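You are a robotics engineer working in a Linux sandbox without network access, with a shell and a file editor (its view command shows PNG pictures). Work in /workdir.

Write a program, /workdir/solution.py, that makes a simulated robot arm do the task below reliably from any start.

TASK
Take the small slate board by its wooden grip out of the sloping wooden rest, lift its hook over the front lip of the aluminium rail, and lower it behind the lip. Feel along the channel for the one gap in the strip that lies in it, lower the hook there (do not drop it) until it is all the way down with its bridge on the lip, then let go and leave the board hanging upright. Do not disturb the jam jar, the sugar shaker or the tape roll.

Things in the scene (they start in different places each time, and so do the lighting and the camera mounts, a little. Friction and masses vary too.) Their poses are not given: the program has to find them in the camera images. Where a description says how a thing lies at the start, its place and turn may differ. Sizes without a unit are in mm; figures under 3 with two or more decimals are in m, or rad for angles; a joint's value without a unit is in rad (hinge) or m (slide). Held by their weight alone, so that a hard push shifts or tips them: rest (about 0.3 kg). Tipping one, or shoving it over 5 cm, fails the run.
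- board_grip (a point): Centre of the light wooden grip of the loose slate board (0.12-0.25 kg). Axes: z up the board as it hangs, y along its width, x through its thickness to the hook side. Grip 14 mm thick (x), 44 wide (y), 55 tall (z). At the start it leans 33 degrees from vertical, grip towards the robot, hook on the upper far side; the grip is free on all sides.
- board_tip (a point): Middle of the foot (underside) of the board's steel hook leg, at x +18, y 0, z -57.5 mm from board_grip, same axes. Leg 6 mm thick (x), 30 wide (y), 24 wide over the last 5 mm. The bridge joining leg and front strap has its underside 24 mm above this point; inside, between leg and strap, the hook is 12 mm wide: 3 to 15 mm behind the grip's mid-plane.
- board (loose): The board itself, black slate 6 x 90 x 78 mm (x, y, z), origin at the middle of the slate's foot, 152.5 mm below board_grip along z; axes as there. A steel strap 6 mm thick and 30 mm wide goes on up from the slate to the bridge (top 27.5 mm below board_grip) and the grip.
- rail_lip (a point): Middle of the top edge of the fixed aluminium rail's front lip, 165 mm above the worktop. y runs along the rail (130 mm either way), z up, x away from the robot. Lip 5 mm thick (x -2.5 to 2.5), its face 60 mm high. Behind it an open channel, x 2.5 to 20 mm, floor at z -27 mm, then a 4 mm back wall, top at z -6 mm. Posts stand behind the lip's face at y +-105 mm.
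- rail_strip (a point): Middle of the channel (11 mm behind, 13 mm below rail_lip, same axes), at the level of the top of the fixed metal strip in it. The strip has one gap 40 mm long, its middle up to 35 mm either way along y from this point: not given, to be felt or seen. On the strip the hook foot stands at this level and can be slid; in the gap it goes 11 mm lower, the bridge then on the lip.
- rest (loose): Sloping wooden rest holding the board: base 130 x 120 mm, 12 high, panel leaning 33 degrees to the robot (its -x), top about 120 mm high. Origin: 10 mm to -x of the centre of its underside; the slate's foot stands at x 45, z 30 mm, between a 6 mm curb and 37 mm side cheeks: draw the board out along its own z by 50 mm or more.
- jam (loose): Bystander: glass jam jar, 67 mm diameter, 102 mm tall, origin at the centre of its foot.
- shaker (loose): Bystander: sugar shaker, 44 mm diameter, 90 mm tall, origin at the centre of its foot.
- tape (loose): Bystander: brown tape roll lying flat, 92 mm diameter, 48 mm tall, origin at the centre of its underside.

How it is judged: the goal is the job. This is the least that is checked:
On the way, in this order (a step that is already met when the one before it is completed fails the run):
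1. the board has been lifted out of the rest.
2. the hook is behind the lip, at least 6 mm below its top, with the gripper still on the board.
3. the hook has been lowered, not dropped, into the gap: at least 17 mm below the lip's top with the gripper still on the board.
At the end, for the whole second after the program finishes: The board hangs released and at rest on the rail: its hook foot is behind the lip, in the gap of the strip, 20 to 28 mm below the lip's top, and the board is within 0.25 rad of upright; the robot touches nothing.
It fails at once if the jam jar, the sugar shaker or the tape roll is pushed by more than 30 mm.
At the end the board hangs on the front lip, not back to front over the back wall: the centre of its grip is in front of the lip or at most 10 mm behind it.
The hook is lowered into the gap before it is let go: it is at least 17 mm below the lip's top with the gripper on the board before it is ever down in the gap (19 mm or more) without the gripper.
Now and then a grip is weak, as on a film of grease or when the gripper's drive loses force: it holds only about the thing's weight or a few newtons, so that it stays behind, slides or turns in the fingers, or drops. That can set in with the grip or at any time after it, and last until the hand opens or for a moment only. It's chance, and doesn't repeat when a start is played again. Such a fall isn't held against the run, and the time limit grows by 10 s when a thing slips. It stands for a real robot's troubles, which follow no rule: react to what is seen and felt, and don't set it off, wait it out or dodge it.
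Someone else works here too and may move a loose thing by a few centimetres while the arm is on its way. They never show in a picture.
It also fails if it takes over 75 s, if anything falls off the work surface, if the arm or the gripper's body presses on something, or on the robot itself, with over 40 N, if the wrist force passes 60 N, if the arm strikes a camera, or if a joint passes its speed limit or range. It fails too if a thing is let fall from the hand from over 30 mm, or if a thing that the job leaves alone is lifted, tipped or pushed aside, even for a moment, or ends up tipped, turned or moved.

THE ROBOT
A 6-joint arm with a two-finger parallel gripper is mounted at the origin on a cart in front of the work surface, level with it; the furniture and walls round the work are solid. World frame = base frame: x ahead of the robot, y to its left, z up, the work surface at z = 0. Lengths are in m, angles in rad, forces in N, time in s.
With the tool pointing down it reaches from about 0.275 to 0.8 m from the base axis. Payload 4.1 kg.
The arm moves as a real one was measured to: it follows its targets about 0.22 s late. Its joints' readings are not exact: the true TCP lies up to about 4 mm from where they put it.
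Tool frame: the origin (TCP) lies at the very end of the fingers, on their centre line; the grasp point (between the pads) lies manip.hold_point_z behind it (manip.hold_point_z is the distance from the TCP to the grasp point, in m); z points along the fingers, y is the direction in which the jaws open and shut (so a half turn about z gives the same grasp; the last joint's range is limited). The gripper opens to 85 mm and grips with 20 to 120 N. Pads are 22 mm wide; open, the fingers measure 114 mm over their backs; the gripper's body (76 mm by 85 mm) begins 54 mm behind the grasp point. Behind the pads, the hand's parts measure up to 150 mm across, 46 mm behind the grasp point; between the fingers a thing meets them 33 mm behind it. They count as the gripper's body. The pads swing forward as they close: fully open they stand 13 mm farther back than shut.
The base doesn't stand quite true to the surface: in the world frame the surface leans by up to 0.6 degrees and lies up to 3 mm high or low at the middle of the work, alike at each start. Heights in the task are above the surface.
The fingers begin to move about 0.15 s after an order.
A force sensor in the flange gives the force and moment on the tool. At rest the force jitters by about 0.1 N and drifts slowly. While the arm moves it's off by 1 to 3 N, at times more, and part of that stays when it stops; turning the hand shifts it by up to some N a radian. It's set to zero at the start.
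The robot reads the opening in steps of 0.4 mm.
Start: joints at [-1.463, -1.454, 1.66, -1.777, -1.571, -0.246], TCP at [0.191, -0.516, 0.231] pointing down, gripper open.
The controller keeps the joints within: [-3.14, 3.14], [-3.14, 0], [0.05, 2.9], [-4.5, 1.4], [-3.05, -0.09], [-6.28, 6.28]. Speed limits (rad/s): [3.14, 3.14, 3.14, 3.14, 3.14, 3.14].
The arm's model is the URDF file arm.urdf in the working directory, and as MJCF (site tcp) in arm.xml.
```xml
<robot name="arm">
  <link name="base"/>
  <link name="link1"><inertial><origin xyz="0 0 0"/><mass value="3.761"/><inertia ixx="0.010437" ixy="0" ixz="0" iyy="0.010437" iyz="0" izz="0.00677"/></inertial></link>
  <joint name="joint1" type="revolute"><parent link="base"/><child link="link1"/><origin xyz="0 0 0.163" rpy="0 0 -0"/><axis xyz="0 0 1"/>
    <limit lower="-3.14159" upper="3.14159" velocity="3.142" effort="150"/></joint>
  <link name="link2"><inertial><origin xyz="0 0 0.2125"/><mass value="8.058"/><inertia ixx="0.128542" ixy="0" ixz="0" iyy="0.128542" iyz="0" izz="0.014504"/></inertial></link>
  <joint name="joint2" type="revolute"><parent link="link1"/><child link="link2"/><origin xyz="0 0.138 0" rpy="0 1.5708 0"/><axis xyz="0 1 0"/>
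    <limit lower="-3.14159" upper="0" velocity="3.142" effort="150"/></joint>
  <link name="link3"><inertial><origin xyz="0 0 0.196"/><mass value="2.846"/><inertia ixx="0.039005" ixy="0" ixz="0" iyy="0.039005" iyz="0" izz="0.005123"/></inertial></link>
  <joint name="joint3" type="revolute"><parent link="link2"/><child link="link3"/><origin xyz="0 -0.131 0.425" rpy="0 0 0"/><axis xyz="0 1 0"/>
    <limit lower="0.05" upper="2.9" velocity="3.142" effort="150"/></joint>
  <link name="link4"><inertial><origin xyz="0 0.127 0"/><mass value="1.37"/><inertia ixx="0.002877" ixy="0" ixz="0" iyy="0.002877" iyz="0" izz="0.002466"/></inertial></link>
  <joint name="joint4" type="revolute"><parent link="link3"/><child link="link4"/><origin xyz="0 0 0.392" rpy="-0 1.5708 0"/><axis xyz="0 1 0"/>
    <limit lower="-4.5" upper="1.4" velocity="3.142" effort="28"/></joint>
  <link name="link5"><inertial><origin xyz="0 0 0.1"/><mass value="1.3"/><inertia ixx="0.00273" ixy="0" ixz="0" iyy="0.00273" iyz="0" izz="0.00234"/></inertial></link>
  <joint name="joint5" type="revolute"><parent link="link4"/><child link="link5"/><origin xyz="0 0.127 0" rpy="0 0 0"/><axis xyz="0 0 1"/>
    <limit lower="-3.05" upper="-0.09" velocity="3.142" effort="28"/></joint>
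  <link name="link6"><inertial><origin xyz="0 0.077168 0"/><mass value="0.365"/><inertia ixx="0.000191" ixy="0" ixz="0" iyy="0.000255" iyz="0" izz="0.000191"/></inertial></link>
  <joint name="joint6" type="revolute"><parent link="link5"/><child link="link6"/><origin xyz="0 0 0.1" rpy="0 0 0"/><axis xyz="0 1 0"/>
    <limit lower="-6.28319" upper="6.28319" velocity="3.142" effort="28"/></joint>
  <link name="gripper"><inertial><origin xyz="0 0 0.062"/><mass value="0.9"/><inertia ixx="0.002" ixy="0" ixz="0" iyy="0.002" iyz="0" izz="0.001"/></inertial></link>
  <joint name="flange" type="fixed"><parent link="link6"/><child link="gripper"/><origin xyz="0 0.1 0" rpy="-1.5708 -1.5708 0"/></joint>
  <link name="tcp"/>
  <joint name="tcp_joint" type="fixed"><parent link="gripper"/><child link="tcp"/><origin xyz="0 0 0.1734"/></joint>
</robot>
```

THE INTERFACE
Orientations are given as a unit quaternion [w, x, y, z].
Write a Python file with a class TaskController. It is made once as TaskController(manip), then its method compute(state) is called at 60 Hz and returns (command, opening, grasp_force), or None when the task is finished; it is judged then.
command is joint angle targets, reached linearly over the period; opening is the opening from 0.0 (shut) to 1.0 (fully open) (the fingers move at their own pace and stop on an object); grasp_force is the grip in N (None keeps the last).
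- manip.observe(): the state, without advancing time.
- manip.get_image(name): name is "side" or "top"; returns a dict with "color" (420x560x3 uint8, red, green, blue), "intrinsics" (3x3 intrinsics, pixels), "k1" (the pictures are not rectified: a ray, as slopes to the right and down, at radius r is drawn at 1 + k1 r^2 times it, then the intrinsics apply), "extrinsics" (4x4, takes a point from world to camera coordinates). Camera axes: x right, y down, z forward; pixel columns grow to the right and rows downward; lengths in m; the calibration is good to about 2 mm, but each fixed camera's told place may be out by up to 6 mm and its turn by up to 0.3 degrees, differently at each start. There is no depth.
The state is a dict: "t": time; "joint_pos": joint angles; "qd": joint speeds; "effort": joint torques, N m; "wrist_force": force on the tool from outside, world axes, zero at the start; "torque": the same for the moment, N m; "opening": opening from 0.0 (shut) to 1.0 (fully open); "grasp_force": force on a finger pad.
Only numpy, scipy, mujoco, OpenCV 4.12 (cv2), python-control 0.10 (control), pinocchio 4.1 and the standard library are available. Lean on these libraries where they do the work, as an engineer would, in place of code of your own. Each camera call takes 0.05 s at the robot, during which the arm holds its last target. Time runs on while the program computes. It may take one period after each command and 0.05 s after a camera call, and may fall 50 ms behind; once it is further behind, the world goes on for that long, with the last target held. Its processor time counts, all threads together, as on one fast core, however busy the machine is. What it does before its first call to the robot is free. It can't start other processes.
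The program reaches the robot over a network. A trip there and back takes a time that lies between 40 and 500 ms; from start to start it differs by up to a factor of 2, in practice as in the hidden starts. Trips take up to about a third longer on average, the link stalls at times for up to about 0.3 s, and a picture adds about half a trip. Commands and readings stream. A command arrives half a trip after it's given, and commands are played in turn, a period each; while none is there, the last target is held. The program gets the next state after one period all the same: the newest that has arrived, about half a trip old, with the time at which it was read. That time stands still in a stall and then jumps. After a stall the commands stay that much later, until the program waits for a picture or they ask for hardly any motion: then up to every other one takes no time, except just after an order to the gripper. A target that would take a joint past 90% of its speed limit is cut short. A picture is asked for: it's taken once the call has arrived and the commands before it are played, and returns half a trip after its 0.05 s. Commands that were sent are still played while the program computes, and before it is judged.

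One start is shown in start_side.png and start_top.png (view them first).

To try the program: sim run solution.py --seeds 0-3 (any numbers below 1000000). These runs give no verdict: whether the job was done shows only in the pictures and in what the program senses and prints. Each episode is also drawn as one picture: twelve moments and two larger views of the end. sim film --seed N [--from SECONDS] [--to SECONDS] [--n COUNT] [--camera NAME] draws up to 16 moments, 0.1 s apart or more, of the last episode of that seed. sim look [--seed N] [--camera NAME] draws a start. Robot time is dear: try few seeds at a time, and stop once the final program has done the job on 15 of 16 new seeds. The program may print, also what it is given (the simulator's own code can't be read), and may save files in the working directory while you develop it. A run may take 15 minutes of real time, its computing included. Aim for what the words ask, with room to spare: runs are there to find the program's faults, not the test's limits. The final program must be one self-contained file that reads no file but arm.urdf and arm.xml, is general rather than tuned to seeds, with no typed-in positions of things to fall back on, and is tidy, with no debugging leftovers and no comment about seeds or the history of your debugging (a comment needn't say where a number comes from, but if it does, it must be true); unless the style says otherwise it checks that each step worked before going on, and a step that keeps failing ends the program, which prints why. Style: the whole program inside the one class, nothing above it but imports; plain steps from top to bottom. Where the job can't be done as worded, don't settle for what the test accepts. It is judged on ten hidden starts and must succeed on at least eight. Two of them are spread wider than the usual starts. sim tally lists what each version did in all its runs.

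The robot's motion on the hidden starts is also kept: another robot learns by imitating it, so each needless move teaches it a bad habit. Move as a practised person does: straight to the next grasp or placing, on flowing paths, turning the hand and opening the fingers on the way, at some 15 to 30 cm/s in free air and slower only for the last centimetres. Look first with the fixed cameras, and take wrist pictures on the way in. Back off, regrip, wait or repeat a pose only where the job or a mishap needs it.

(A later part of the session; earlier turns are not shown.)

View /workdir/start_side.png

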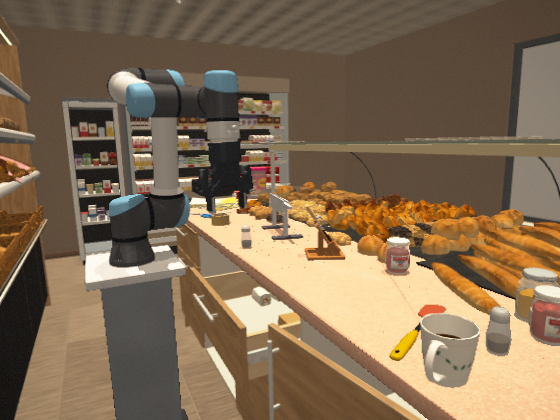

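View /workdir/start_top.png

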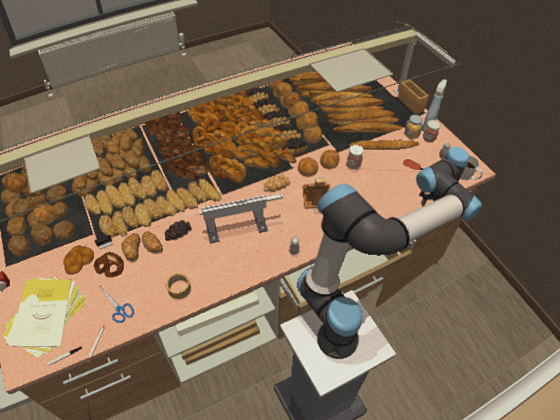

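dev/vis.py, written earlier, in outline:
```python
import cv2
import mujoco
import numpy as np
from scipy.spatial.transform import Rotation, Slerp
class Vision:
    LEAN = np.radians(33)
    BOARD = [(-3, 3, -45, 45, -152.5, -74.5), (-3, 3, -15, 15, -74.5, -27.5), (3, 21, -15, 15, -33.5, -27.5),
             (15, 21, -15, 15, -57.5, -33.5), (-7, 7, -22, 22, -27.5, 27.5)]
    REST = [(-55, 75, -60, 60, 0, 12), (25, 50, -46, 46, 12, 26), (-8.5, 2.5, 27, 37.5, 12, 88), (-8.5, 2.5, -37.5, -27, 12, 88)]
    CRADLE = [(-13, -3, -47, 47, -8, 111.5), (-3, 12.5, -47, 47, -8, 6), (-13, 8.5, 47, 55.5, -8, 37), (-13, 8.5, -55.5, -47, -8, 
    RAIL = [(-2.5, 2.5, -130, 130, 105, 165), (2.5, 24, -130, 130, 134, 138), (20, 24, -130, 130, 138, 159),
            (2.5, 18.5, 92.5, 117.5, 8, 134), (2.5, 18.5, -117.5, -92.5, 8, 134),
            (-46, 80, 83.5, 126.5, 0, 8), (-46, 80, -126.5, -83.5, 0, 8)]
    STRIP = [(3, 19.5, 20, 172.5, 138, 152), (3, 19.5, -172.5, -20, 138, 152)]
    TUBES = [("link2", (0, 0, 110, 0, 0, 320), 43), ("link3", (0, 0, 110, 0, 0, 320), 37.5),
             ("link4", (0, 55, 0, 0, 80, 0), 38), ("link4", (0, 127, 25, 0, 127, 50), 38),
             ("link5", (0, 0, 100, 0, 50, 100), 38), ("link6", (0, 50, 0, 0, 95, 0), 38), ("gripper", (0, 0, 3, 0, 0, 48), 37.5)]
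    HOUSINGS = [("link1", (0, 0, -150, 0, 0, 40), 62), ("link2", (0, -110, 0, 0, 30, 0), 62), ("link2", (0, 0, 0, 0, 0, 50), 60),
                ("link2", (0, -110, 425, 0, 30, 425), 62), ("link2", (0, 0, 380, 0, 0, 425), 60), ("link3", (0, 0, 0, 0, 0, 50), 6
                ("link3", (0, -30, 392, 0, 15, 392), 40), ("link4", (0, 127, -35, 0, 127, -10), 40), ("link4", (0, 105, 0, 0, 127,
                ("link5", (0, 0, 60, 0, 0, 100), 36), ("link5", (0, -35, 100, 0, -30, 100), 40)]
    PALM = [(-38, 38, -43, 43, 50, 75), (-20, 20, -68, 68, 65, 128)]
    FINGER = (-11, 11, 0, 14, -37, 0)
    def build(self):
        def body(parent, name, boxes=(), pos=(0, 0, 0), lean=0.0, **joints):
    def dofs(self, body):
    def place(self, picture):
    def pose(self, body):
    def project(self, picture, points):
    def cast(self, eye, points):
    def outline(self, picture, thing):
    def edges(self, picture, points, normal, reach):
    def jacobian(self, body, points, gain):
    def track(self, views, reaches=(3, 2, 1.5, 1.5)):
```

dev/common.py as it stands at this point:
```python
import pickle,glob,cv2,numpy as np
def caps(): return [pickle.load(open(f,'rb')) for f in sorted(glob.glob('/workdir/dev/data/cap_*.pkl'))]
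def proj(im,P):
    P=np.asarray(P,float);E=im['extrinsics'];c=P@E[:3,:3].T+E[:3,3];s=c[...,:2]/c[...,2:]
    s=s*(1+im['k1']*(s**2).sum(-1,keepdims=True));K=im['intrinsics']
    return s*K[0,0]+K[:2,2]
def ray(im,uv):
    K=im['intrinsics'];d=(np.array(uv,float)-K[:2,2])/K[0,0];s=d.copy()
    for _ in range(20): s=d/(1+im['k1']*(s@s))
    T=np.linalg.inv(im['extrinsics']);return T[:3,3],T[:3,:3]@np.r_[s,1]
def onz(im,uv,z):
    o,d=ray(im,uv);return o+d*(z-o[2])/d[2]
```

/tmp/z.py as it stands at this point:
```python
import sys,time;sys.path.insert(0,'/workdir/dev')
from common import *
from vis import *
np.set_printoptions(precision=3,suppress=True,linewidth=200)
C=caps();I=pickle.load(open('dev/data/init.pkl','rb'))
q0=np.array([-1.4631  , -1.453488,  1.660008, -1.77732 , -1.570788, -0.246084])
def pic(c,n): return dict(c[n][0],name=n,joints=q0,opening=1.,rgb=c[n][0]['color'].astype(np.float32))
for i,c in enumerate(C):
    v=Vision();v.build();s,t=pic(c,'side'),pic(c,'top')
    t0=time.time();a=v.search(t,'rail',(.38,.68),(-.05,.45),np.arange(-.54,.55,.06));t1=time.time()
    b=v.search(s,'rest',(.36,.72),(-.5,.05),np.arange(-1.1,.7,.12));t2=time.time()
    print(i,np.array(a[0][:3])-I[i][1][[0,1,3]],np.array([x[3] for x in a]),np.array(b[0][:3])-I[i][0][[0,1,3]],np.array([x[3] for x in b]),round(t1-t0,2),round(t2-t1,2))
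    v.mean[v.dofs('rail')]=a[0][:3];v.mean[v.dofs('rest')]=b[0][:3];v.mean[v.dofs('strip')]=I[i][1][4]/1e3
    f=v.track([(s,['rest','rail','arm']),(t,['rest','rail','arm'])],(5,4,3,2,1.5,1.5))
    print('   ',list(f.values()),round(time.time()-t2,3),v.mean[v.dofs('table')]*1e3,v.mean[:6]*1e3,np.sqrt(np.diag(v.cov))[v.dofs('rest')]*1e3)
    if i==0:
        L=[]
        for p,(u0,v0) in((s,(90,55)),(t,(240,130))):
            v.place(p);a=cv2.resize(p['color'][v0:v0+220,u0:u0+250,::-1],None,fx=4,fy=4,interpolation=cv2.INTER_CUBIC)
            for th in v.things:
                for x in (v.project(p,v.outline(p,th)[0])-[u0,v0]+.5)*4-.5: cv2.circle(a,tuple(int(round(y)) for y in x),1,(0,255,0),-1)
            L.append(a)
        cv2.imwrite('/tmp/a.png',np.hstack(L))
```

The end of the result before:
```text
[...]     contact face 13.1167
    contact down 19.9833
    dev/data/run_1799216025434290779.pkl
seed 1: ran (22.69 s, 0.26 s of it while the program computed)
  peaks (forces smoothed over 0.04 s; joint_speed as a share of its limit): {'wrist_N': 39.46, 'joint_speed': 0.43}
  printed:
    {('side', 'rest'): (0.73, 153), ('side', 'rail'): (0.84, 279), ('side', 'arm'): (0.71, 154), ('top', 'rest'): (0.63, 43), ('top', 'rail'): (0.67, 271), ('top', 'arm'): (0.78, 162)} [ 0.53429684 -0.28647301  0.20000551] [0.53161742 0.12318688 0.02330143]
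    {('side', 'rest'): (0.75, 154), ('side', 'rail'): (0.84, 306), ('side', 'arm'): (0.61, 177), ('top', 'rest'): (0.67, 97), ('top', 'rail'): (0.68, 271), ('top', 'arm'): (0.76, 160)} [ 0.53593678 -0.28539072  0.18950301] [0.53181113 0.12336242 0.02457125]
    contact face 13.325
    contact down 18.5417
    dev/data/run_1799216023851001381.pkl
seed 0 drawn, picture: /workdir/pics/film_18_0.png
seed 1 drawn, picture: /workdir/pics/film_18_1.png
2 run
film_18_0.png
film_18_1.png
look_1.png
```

```bash
cd /workdir; cat > dev/plot.py <<'E'
import sys,pickle,numpy as np,matplotlib;matplotlib.use('Agg');import matplotlib.pyplot as plt
fs=[a for a in sys.argv[1:] if 'pkl' in a];rg=[float(a) for a in sys.argv[1:] if 'pkl' not in a] or [0,999]
fig,ax=plt.subplots(6,len(fs),figsize=(19,13),sharex='col',squeeze=False)
for c,f in enumerate(fs):
    L=pickle.load(open(f,'rb'))[0];L=[l for l in L if rg[0]<=l['t']<=rg[1]];g=lambda k:np.array([l[k] for l in L]);t=g('t')
    for i in range(3):
        r=g('p')[-1,i]
        ax[0,c].plot(t,(g('p')[:,i]-r)*1e3,'--',color='rgb'[i]);ax[0,c].plot(t,(g('tcp')[:,i]-r)*1e3,color='rgb'[i])
        ax[1,c].plot(t,(g('p')-g('tcp'))[:,i]*1e3,color='rgb'[i]);ax[2,c].plot(t,g('wrist_force')[:,i],color='rgb'[i]);ax[3,c].plot(t,g('torque')[:,i],color='rgb'[i])
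    ax[1,c].set_ylim(-8,8)
    ax[4,c].plot(t,g('opening')*85);ax[4,c].plot(t,g('grasp_force'));ax[4,c].plot(t,g('oc')*85,'--')
    ax[5,c].plot(t[1:],np.linalg.norm(np.diff(g('p'),axis=0),axis=1)*60);tu,iu=np.unique(t,return_index=True);ax[5,c].plot(tu[1:],np.linalg.norm(np.diff(g('tcp')[iu],axis=0),axis=1)/np.diff(tu))
    tg=g('tag')
    for k in np.flatnonzero(tg[1:]!=tg[:-1])+1:
        for a in ax[:,c]: a.axvline(t[k],color='k',lw=.4)
        ax[0,c].text(t[k],ax[0,c].get_ylim()[1],tg[k],rotation=60,fontsize=8)
    for a in ax[:,c]: a.grid(alpha=.3)
plt.tight_layout();plt.savefig('/tmp/p.png',dpi=95)
E
python3 dev/plot.py dev/data/run_1799216025434290779.pkl dev/data/run_1799216023851001381.pkl
```

View /tmp/p.png

View /workdir/pics/film_18_0.png

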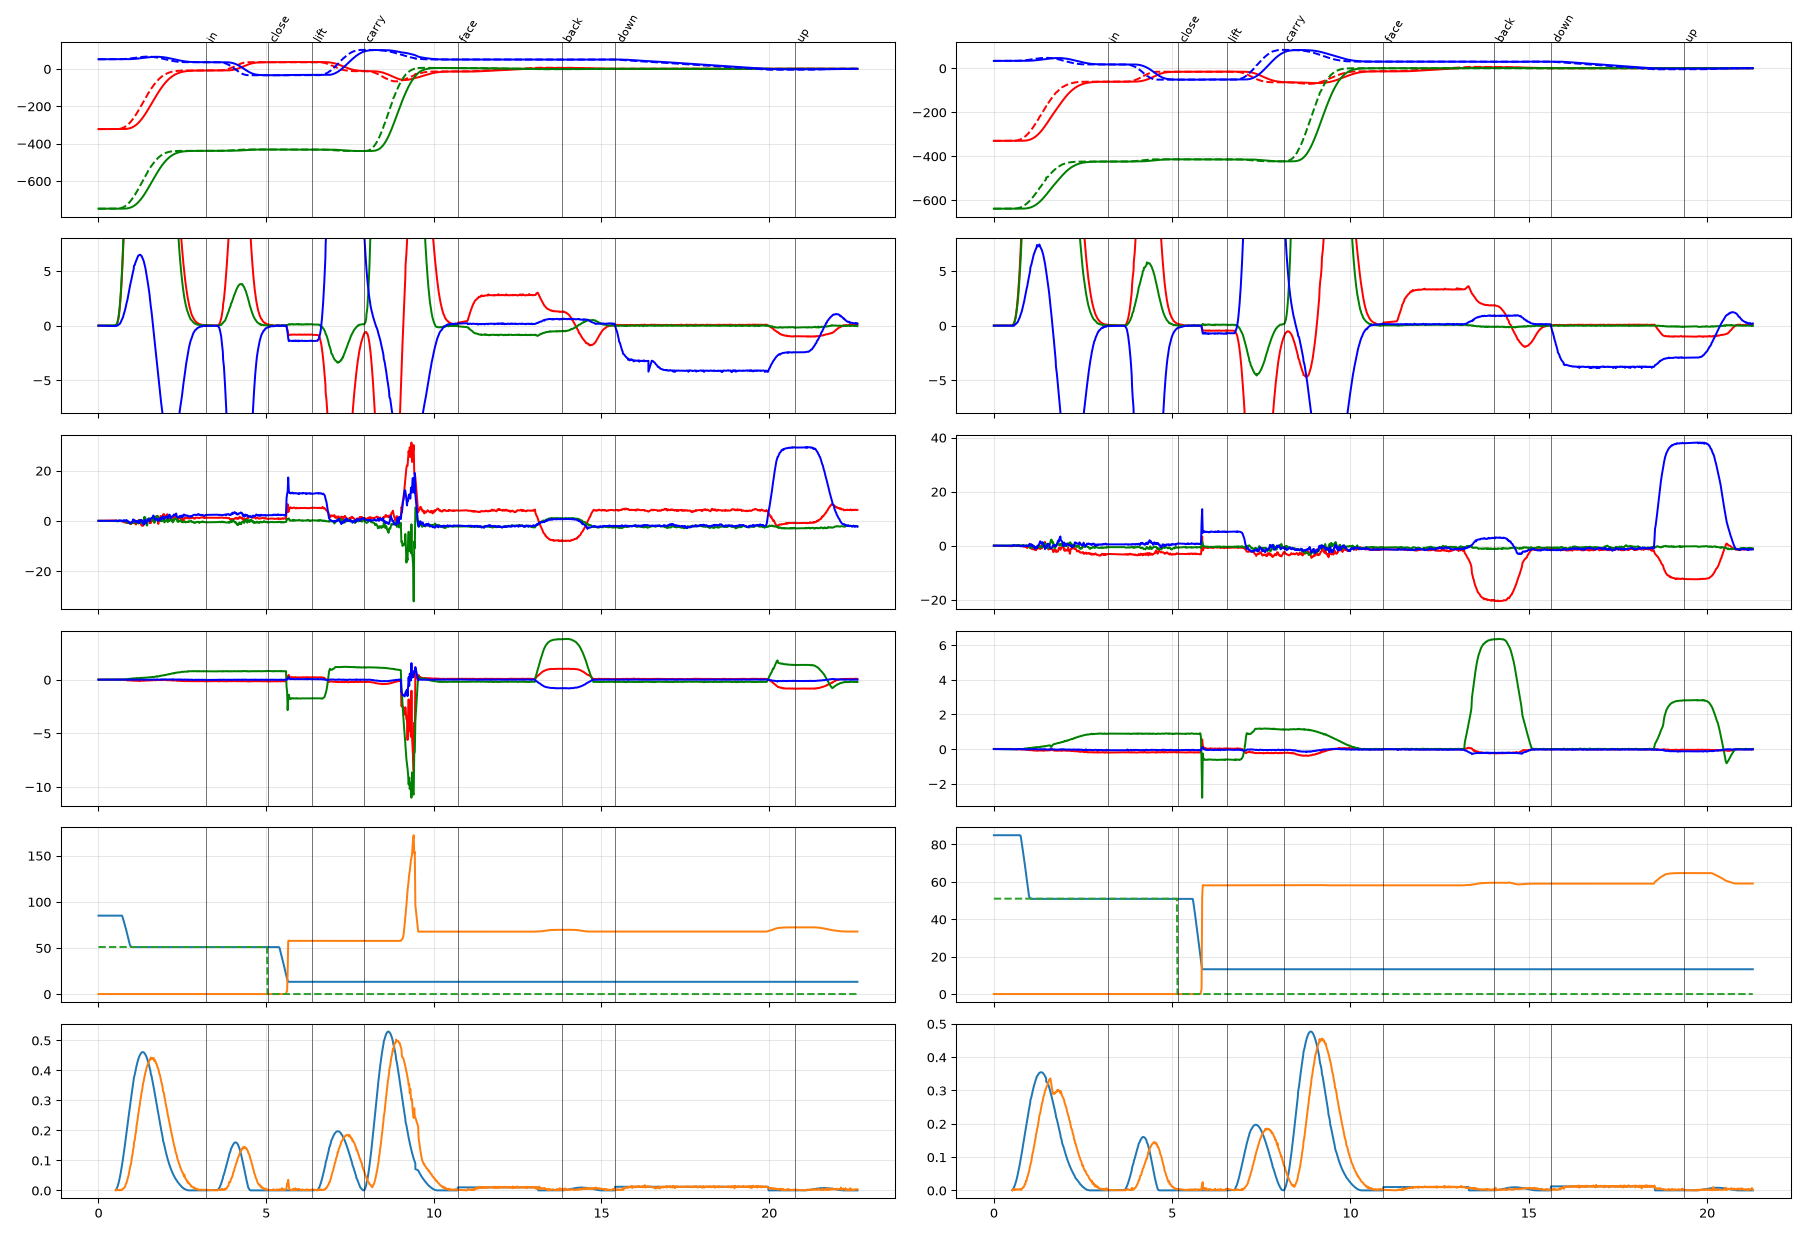

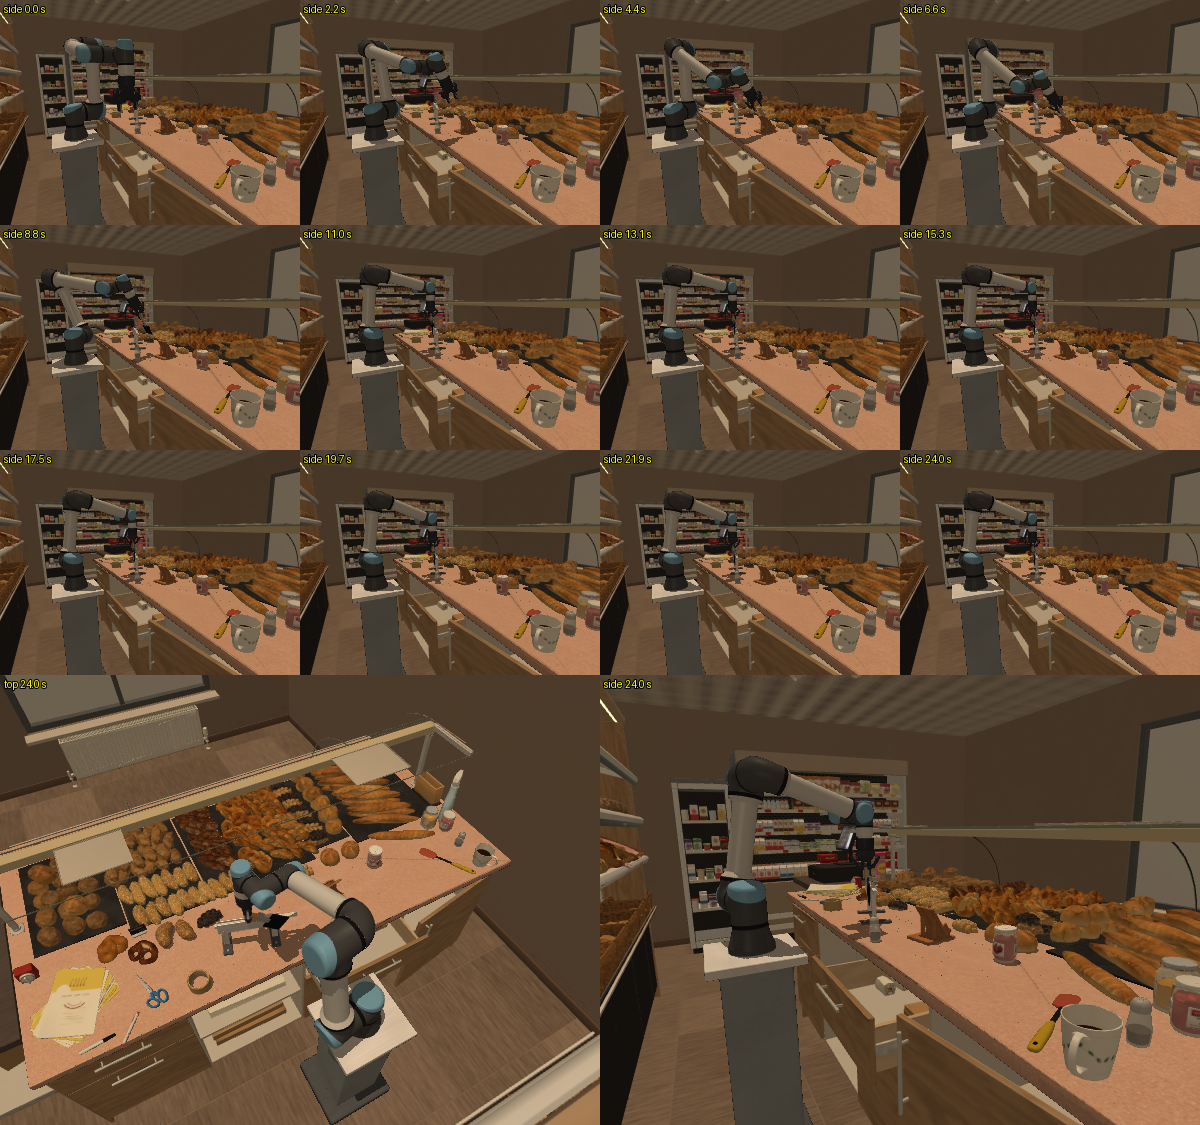

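```bash
cd /workdir; cat > dev/pics.py <<'E'
import sys;sys.path.insert(0,'/workdir/dev')
from common import *
from vis import *
v=Vision();v.build();R=[]
for f in sys.argv[1:]:
    P=pickle.load(open(f,'rb'))[1];L=[]
    for p in P[2:]:
        v.mean=p['mean'];v.place(p);c=v.project(p,v.data.site_xpos[0]).astype(int)
        a=cv2.resize(p['color'][c[1]-50:c[1]+50,c[0]-45:c[0]+45,::-1],None,fx=5,fy=5,interpolation=cv2.INTER_CUBIC)
        a=(255*(a/255.)**0.7).astype(np.uint8)
        cv2.putText(a,'%s %.1f'%(p['tag'],p['t']),(5,20),0,.7,(0,255,0),2);L.append(a)
    R+=[np.hstack(L[:4]),np.hstack(L[4:8])]
cv2.imwrite('/tmp/a.png',np.vstack(R))
E
python3 dev/pics.py dev/data/run_1799216025434290779.pkl dev/data/run_1799216023851001381.pkl
```

View /tmp/a.png

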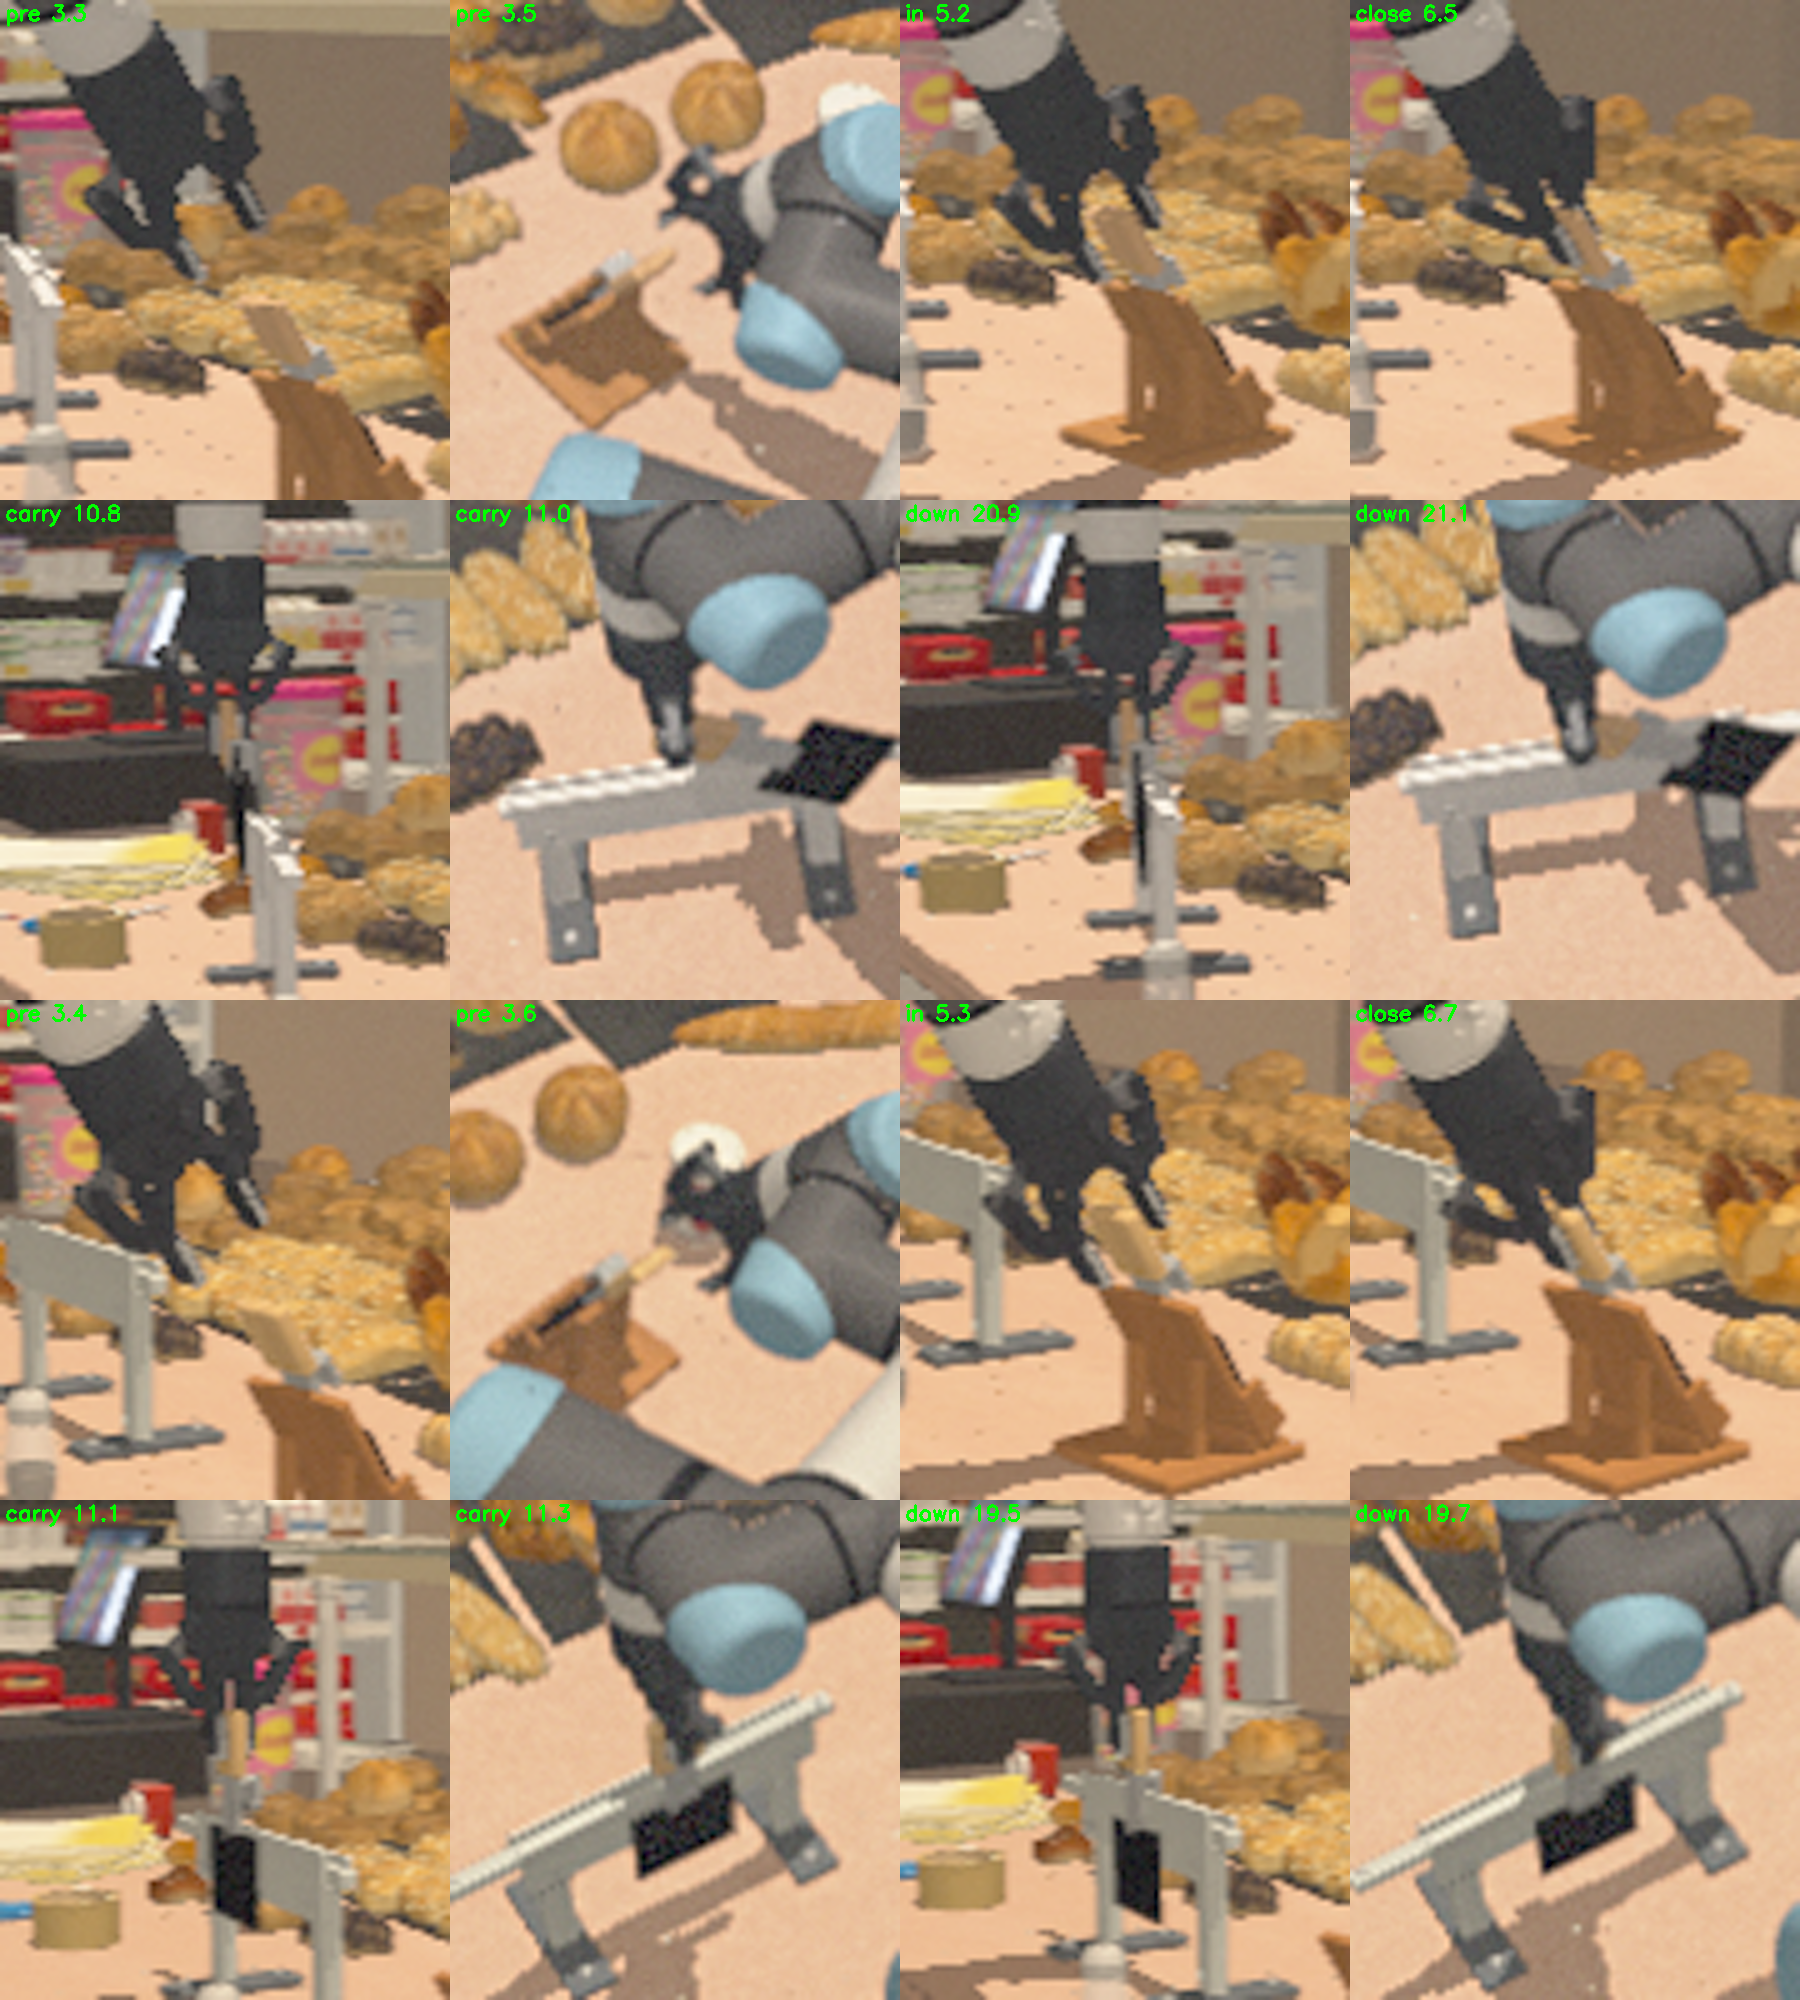

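```bash
cd /workdir; cat > /tmp/z.py <<'E'
import sys,time;sys.path.insert(0,'/workdir/dev')
from common import *
from vis import *
import collections
np.set_printoptions(precision=2,suppress=True,linewidth=200)
C=caps();I=pickle.load(open('dev/data/init.pkl','rb'))
q0=np.array([-1.4631  , -1.453488,  1.660008, -1.77732 , -1.570788, -0.246084])
def pic(c,n): return dict(c[n][0],name=n,joints=q0,opening=1.,rgb=c[n][0]['color'].astype(np.float32))
acc=collections.defaultdict(list);M=[];Ls=[]
def resid(v,p):
    v.place(p);P,N,B=v.outline(p,'arm');m,s,g=v.edges(p,P,N,3);m=m/np.linalg.norm(g,axis=1)*1e3
    for b in np.unique(B):
        R=v.data.xmat[b].reshape(3,3);k=B==b;nl=N[k]@R
        for n,mm,ss in zip(nl,m[k],s[k]):
            a=np.abs(n).argmax()
            if ss>.6: acc[v.model.body(b).name,p['name'],round(p['opening'],1),'xyz'[a]+'+-'[int(n[a]<0)]].append(mm)
for i,c in enumerate(C):
    v=Vision();v.build();s,t=pic(c,'side'),pic(c,'top')
    v.mean[v.dofs('rail')]=I[i][1][[0,1,3]];v.mean[v.dofs('rest')]=I[i][0][[0,1,3]];v.mean[v.dofs('strip')]=I[i][1][4]/1e3
    f=v.track([(s,['rest','rail','arm']),(t,['rest','rail','arm'])],(5,4,3,2,1.5,1.5))
    resid(v,s);resid(v,t);M.append(v.mean.copy());Ls.append(np.linalg.inv(v.cov)-np.diag(v.sigma**-2.))
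M=np.array(M)
for b in('side','top','table'): print(b,M[:,v.dofs(b)].mean(0)*1e3,M[:,v.dofs(b)].std(0)*1e3)
print(M[:,:6].mean(0)*1e3,M[:,:6].std(0)*1e3)
import glob
for f in glob.glob('dev/data/run_*'):
    L,P=pickle.load(open(f,'rb'))
    for p in P[4:6]:
        v.mean=p['mean'];p['rgb']=p['color'].astype(np.float32);resid(v,p)
    for p in P[2:4]:
        v.mean=P[4]['mean'];p['rgb']=p['color'].astype(np.float32);resid(v,p)
for k in sorted(acc):
    if len(acc[k])>5: print(k,len(acc[k]),np.median(acc[k]).round(1))
from scipy.signal import lfilter
from scipy.optimize import least_squares
for f in glob.glob('dev/data/run_*'):
    L,P=pickle.load(open(f,'rb'));L=[l for l in L if l['tag']=='in'][1:];t=np.array([l['t'] for l in L]);c=np.array([l['p'][2] for l in L]);m=np.array([l['tcp'][2] for l in L]);n=np.arange(len(L))/60
    def r(x):
        tt=np.arange(0,2,.001);u=np.interp(tt-x[0],n,c-c[0])
        for T in x[1:]: a=np.exp(-.001/abs(T));u=lfilter([1-a],[1,-a],u)
        return (np.interp(n,tt,u)-(m-m[0]))*1e3
    o=least_squares(r,[.1,.1,.05]);print(o.x*1e3,np.abs(o.fun).max(),[round(p['t'],2) for p in P])
im=C[0]
a=cv2.resize(im['side'][0]['color'][110:200,230:560,::-1],None,fx=5,fy=5,interpolation=cv2.INTER_CUBIC)
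b=cv2.resize(im['top'][0]['color'][20:170,150:480,::-1],None,fx=5,fy=5,interpolation=cv2.INTER_CUBIC)
for img,n,o in((a,'side',(230,110)),(b,'top',(150,20))):
    for x,z,col in((.70,.40,(0,255,0)),(.75,.40,(0,0,255)),(.8,.40,(255,0,0))):
        for y in np.arange(-.9,1.,.03): cv2.circle(img,tuple(((proj(im[n][0],[x,y,z])-o)*5).astype(int).tolist()),2,col,-1)
cv2.imwrite('/tmp/a.png',np.vstack([a,b]))
E
OMP_NUM_THREADS=1 python3 /tmp/z.py
```

View /tmp/a.png

```text
side [ 0.91 -0.83 -0.44  0.09  0.12  0.14] [1.49 1.27 0.68 1.34 1.56 0.63]
top [ 0.02 -0.02 -1.26  0.64 -0.35  0.33] [1.15 1.73 0.33 1.77 1.28 1.14]
table [-0.65  0.87  0.47] [0.6  1.94 1.16]
[-0.42  0.19  0.17 -0.   -0.13  0.01] [0.41 0.25 0.24 0.07 0.1  0.02]
('left', 'side', 0.2, 'y+') 17 -4.0
('left', 'side', 0.2, 'z+') 6 -6.5
('left', 'side', 0.6, 'y+') 31 -3.4
('left', 'side', 0.6, 'y-') 28 -6.3
('left', 'side', 0.6, 'z+') 12 -1.2
('left', 'side', 1.0, 'y+') 89 -3.3
('left', 'side', 1.0, 'y-') 96 -0.4
('left', 'side', 1.0, 'z+') 112 -4.0
('left', 'top', 0.6, 'x-') 6 -6.2
('left', 'top', 0.6, 'y+') 10 -3.6
('link2', 'side', 0.2, 'x+') 32 1.0
('link2', 'side', 0.2, 'x-') 35 -1.2
('link2', 'side', 0.2, 'y+') 23 1.0
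('link2', 'side', 0.2, 'y-') 40 -1.4
('link2', 'side', 0.6, 'x+') 64 1.0
('link2', 'side', 0.6, 'x-') 76 -1.2
('link2', 'side', 0.6, 'y+') 46 0.4
('link2', 'side', 0.6, 'y-') 81 -1.4
('link2', 'side', 1.0, 'y+') 631 -0.4
('link2', 'side', 1.0, 'y-') 645 -0.5
('link2', 'top', 0.6, 'y+') 43 -0.1
('link2', 'top', 0.6, 'y-') 37 -0.9
('link2', 'top', 1.0, 'y+') 592 -0.6
('link2', 'top', 1.0, 'y-') 499 -0.7
('link3', 'side', 0.2, 'x+') 38 0.8
('link3', 'side', 0.2, 'x-') 57 0.0
('link3', 'side', 0.6, 'x+') 67 0.7
('link3', 'side', 0.6, 'x-') 94 0.1
('link3', 'top', 0.6, 'y+') 62 -0.0
('link3', 'top', 0.6, 'y-') 67 0.3
('link3', 'top', 1.0, 'y+') 361 -1.6
('link3', 'top', 1.0, 'y-') 656 -0.7
('link4', 'side', 0.2, 'x+') 11 0.8
('link4', 'side', 0.2, 'x-') 18 -1.5
('link4', 'side', 0.6, 'x+') 22 0.4
('link4', 'side', 0.6, 'x-') 34 -0.4
('link4', 'side', 1.0, 'x+') 78 1.0
('link4', 'top', 0.6, 'z+') 10 -1.1
('link4', 'top', 0.6, 'z-') 10 -1.8
('link4', 'top', 1.0, 'y+') 80 -3.7
('link5', 'side', 0.2, 'z+') 20 -1.3
('link5', 'side', 0.2, 'z-') 9 0.1
('link5', 'side', 0.6, 'z+') 40 -1.0
('link5', 'side', 0.6, 'z-') 17 0.0
('link5', 'side', 1.0, 'x+') 17 -0.7
('link5', 'side', 1.0, 'x-') 152 -0.8
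('link5', 'top', 0.6, 'x-') 20 -1.3
('link5', 'top', 1.0, 'x+') 160 -0.1
('link6', 'side', 0.2, 'x+') 18 -0.5
('link6', 'side', 0.2, 'x-') 18 -1.7
('link6', 'side', 0.6, 'x+') 36 -0.3
('link6', 'side', 0.6, 'x-') 35 -1.8
('link6', 'side', 1.0, 'x+') 132 -0.2
('link6', 'side', 1.0, 'x-') 136 -0.6
('link6', 'top', 0.6, 'x-') 13 -3.6
('link6', 'top', 1.0, 'x+') 43 0.2
('right', 'side', 0.2, 'y-') 14 -2.4
('right', 'side', 0.6, 'y+') 26 -0.1
('right', 'side', 0.6, 'y-') 28 -5.3
('right', 'side', 0.6, 'z+') 12 -3.7
('right', 'side', 1.0, 'y+') 80 -0.7
('right', 'side', 1.0, 'y-') 93 -2.0
('right', 'side', 1.0, 'z+') 110 0.6
('right', 'top', 0.6, 'x-') 6 -6.3
('right', 'top', 0.6, 'y+') 10 -1.5
('right', 'top', 1.0, 'x-') 45 -5.4
('right', 'top', 1.0, 'y+') 39 0.5
('right', 'top', 1.0, 'y-') 64 -4.6
[148.17  88.94  88.94] 0.8221511168245779 [0.13, 0.32, 3.39, 3.58, 5.34, 6.72, 11.1, 11.29, 19.52, 19.69]
[117.49 102.92  65.24] 0.8450073679823964 [0.11, 0.24, 3.34, 3.47, 5.17, 6.52, 10.85, 10.98, 20.92, 21.05]
```

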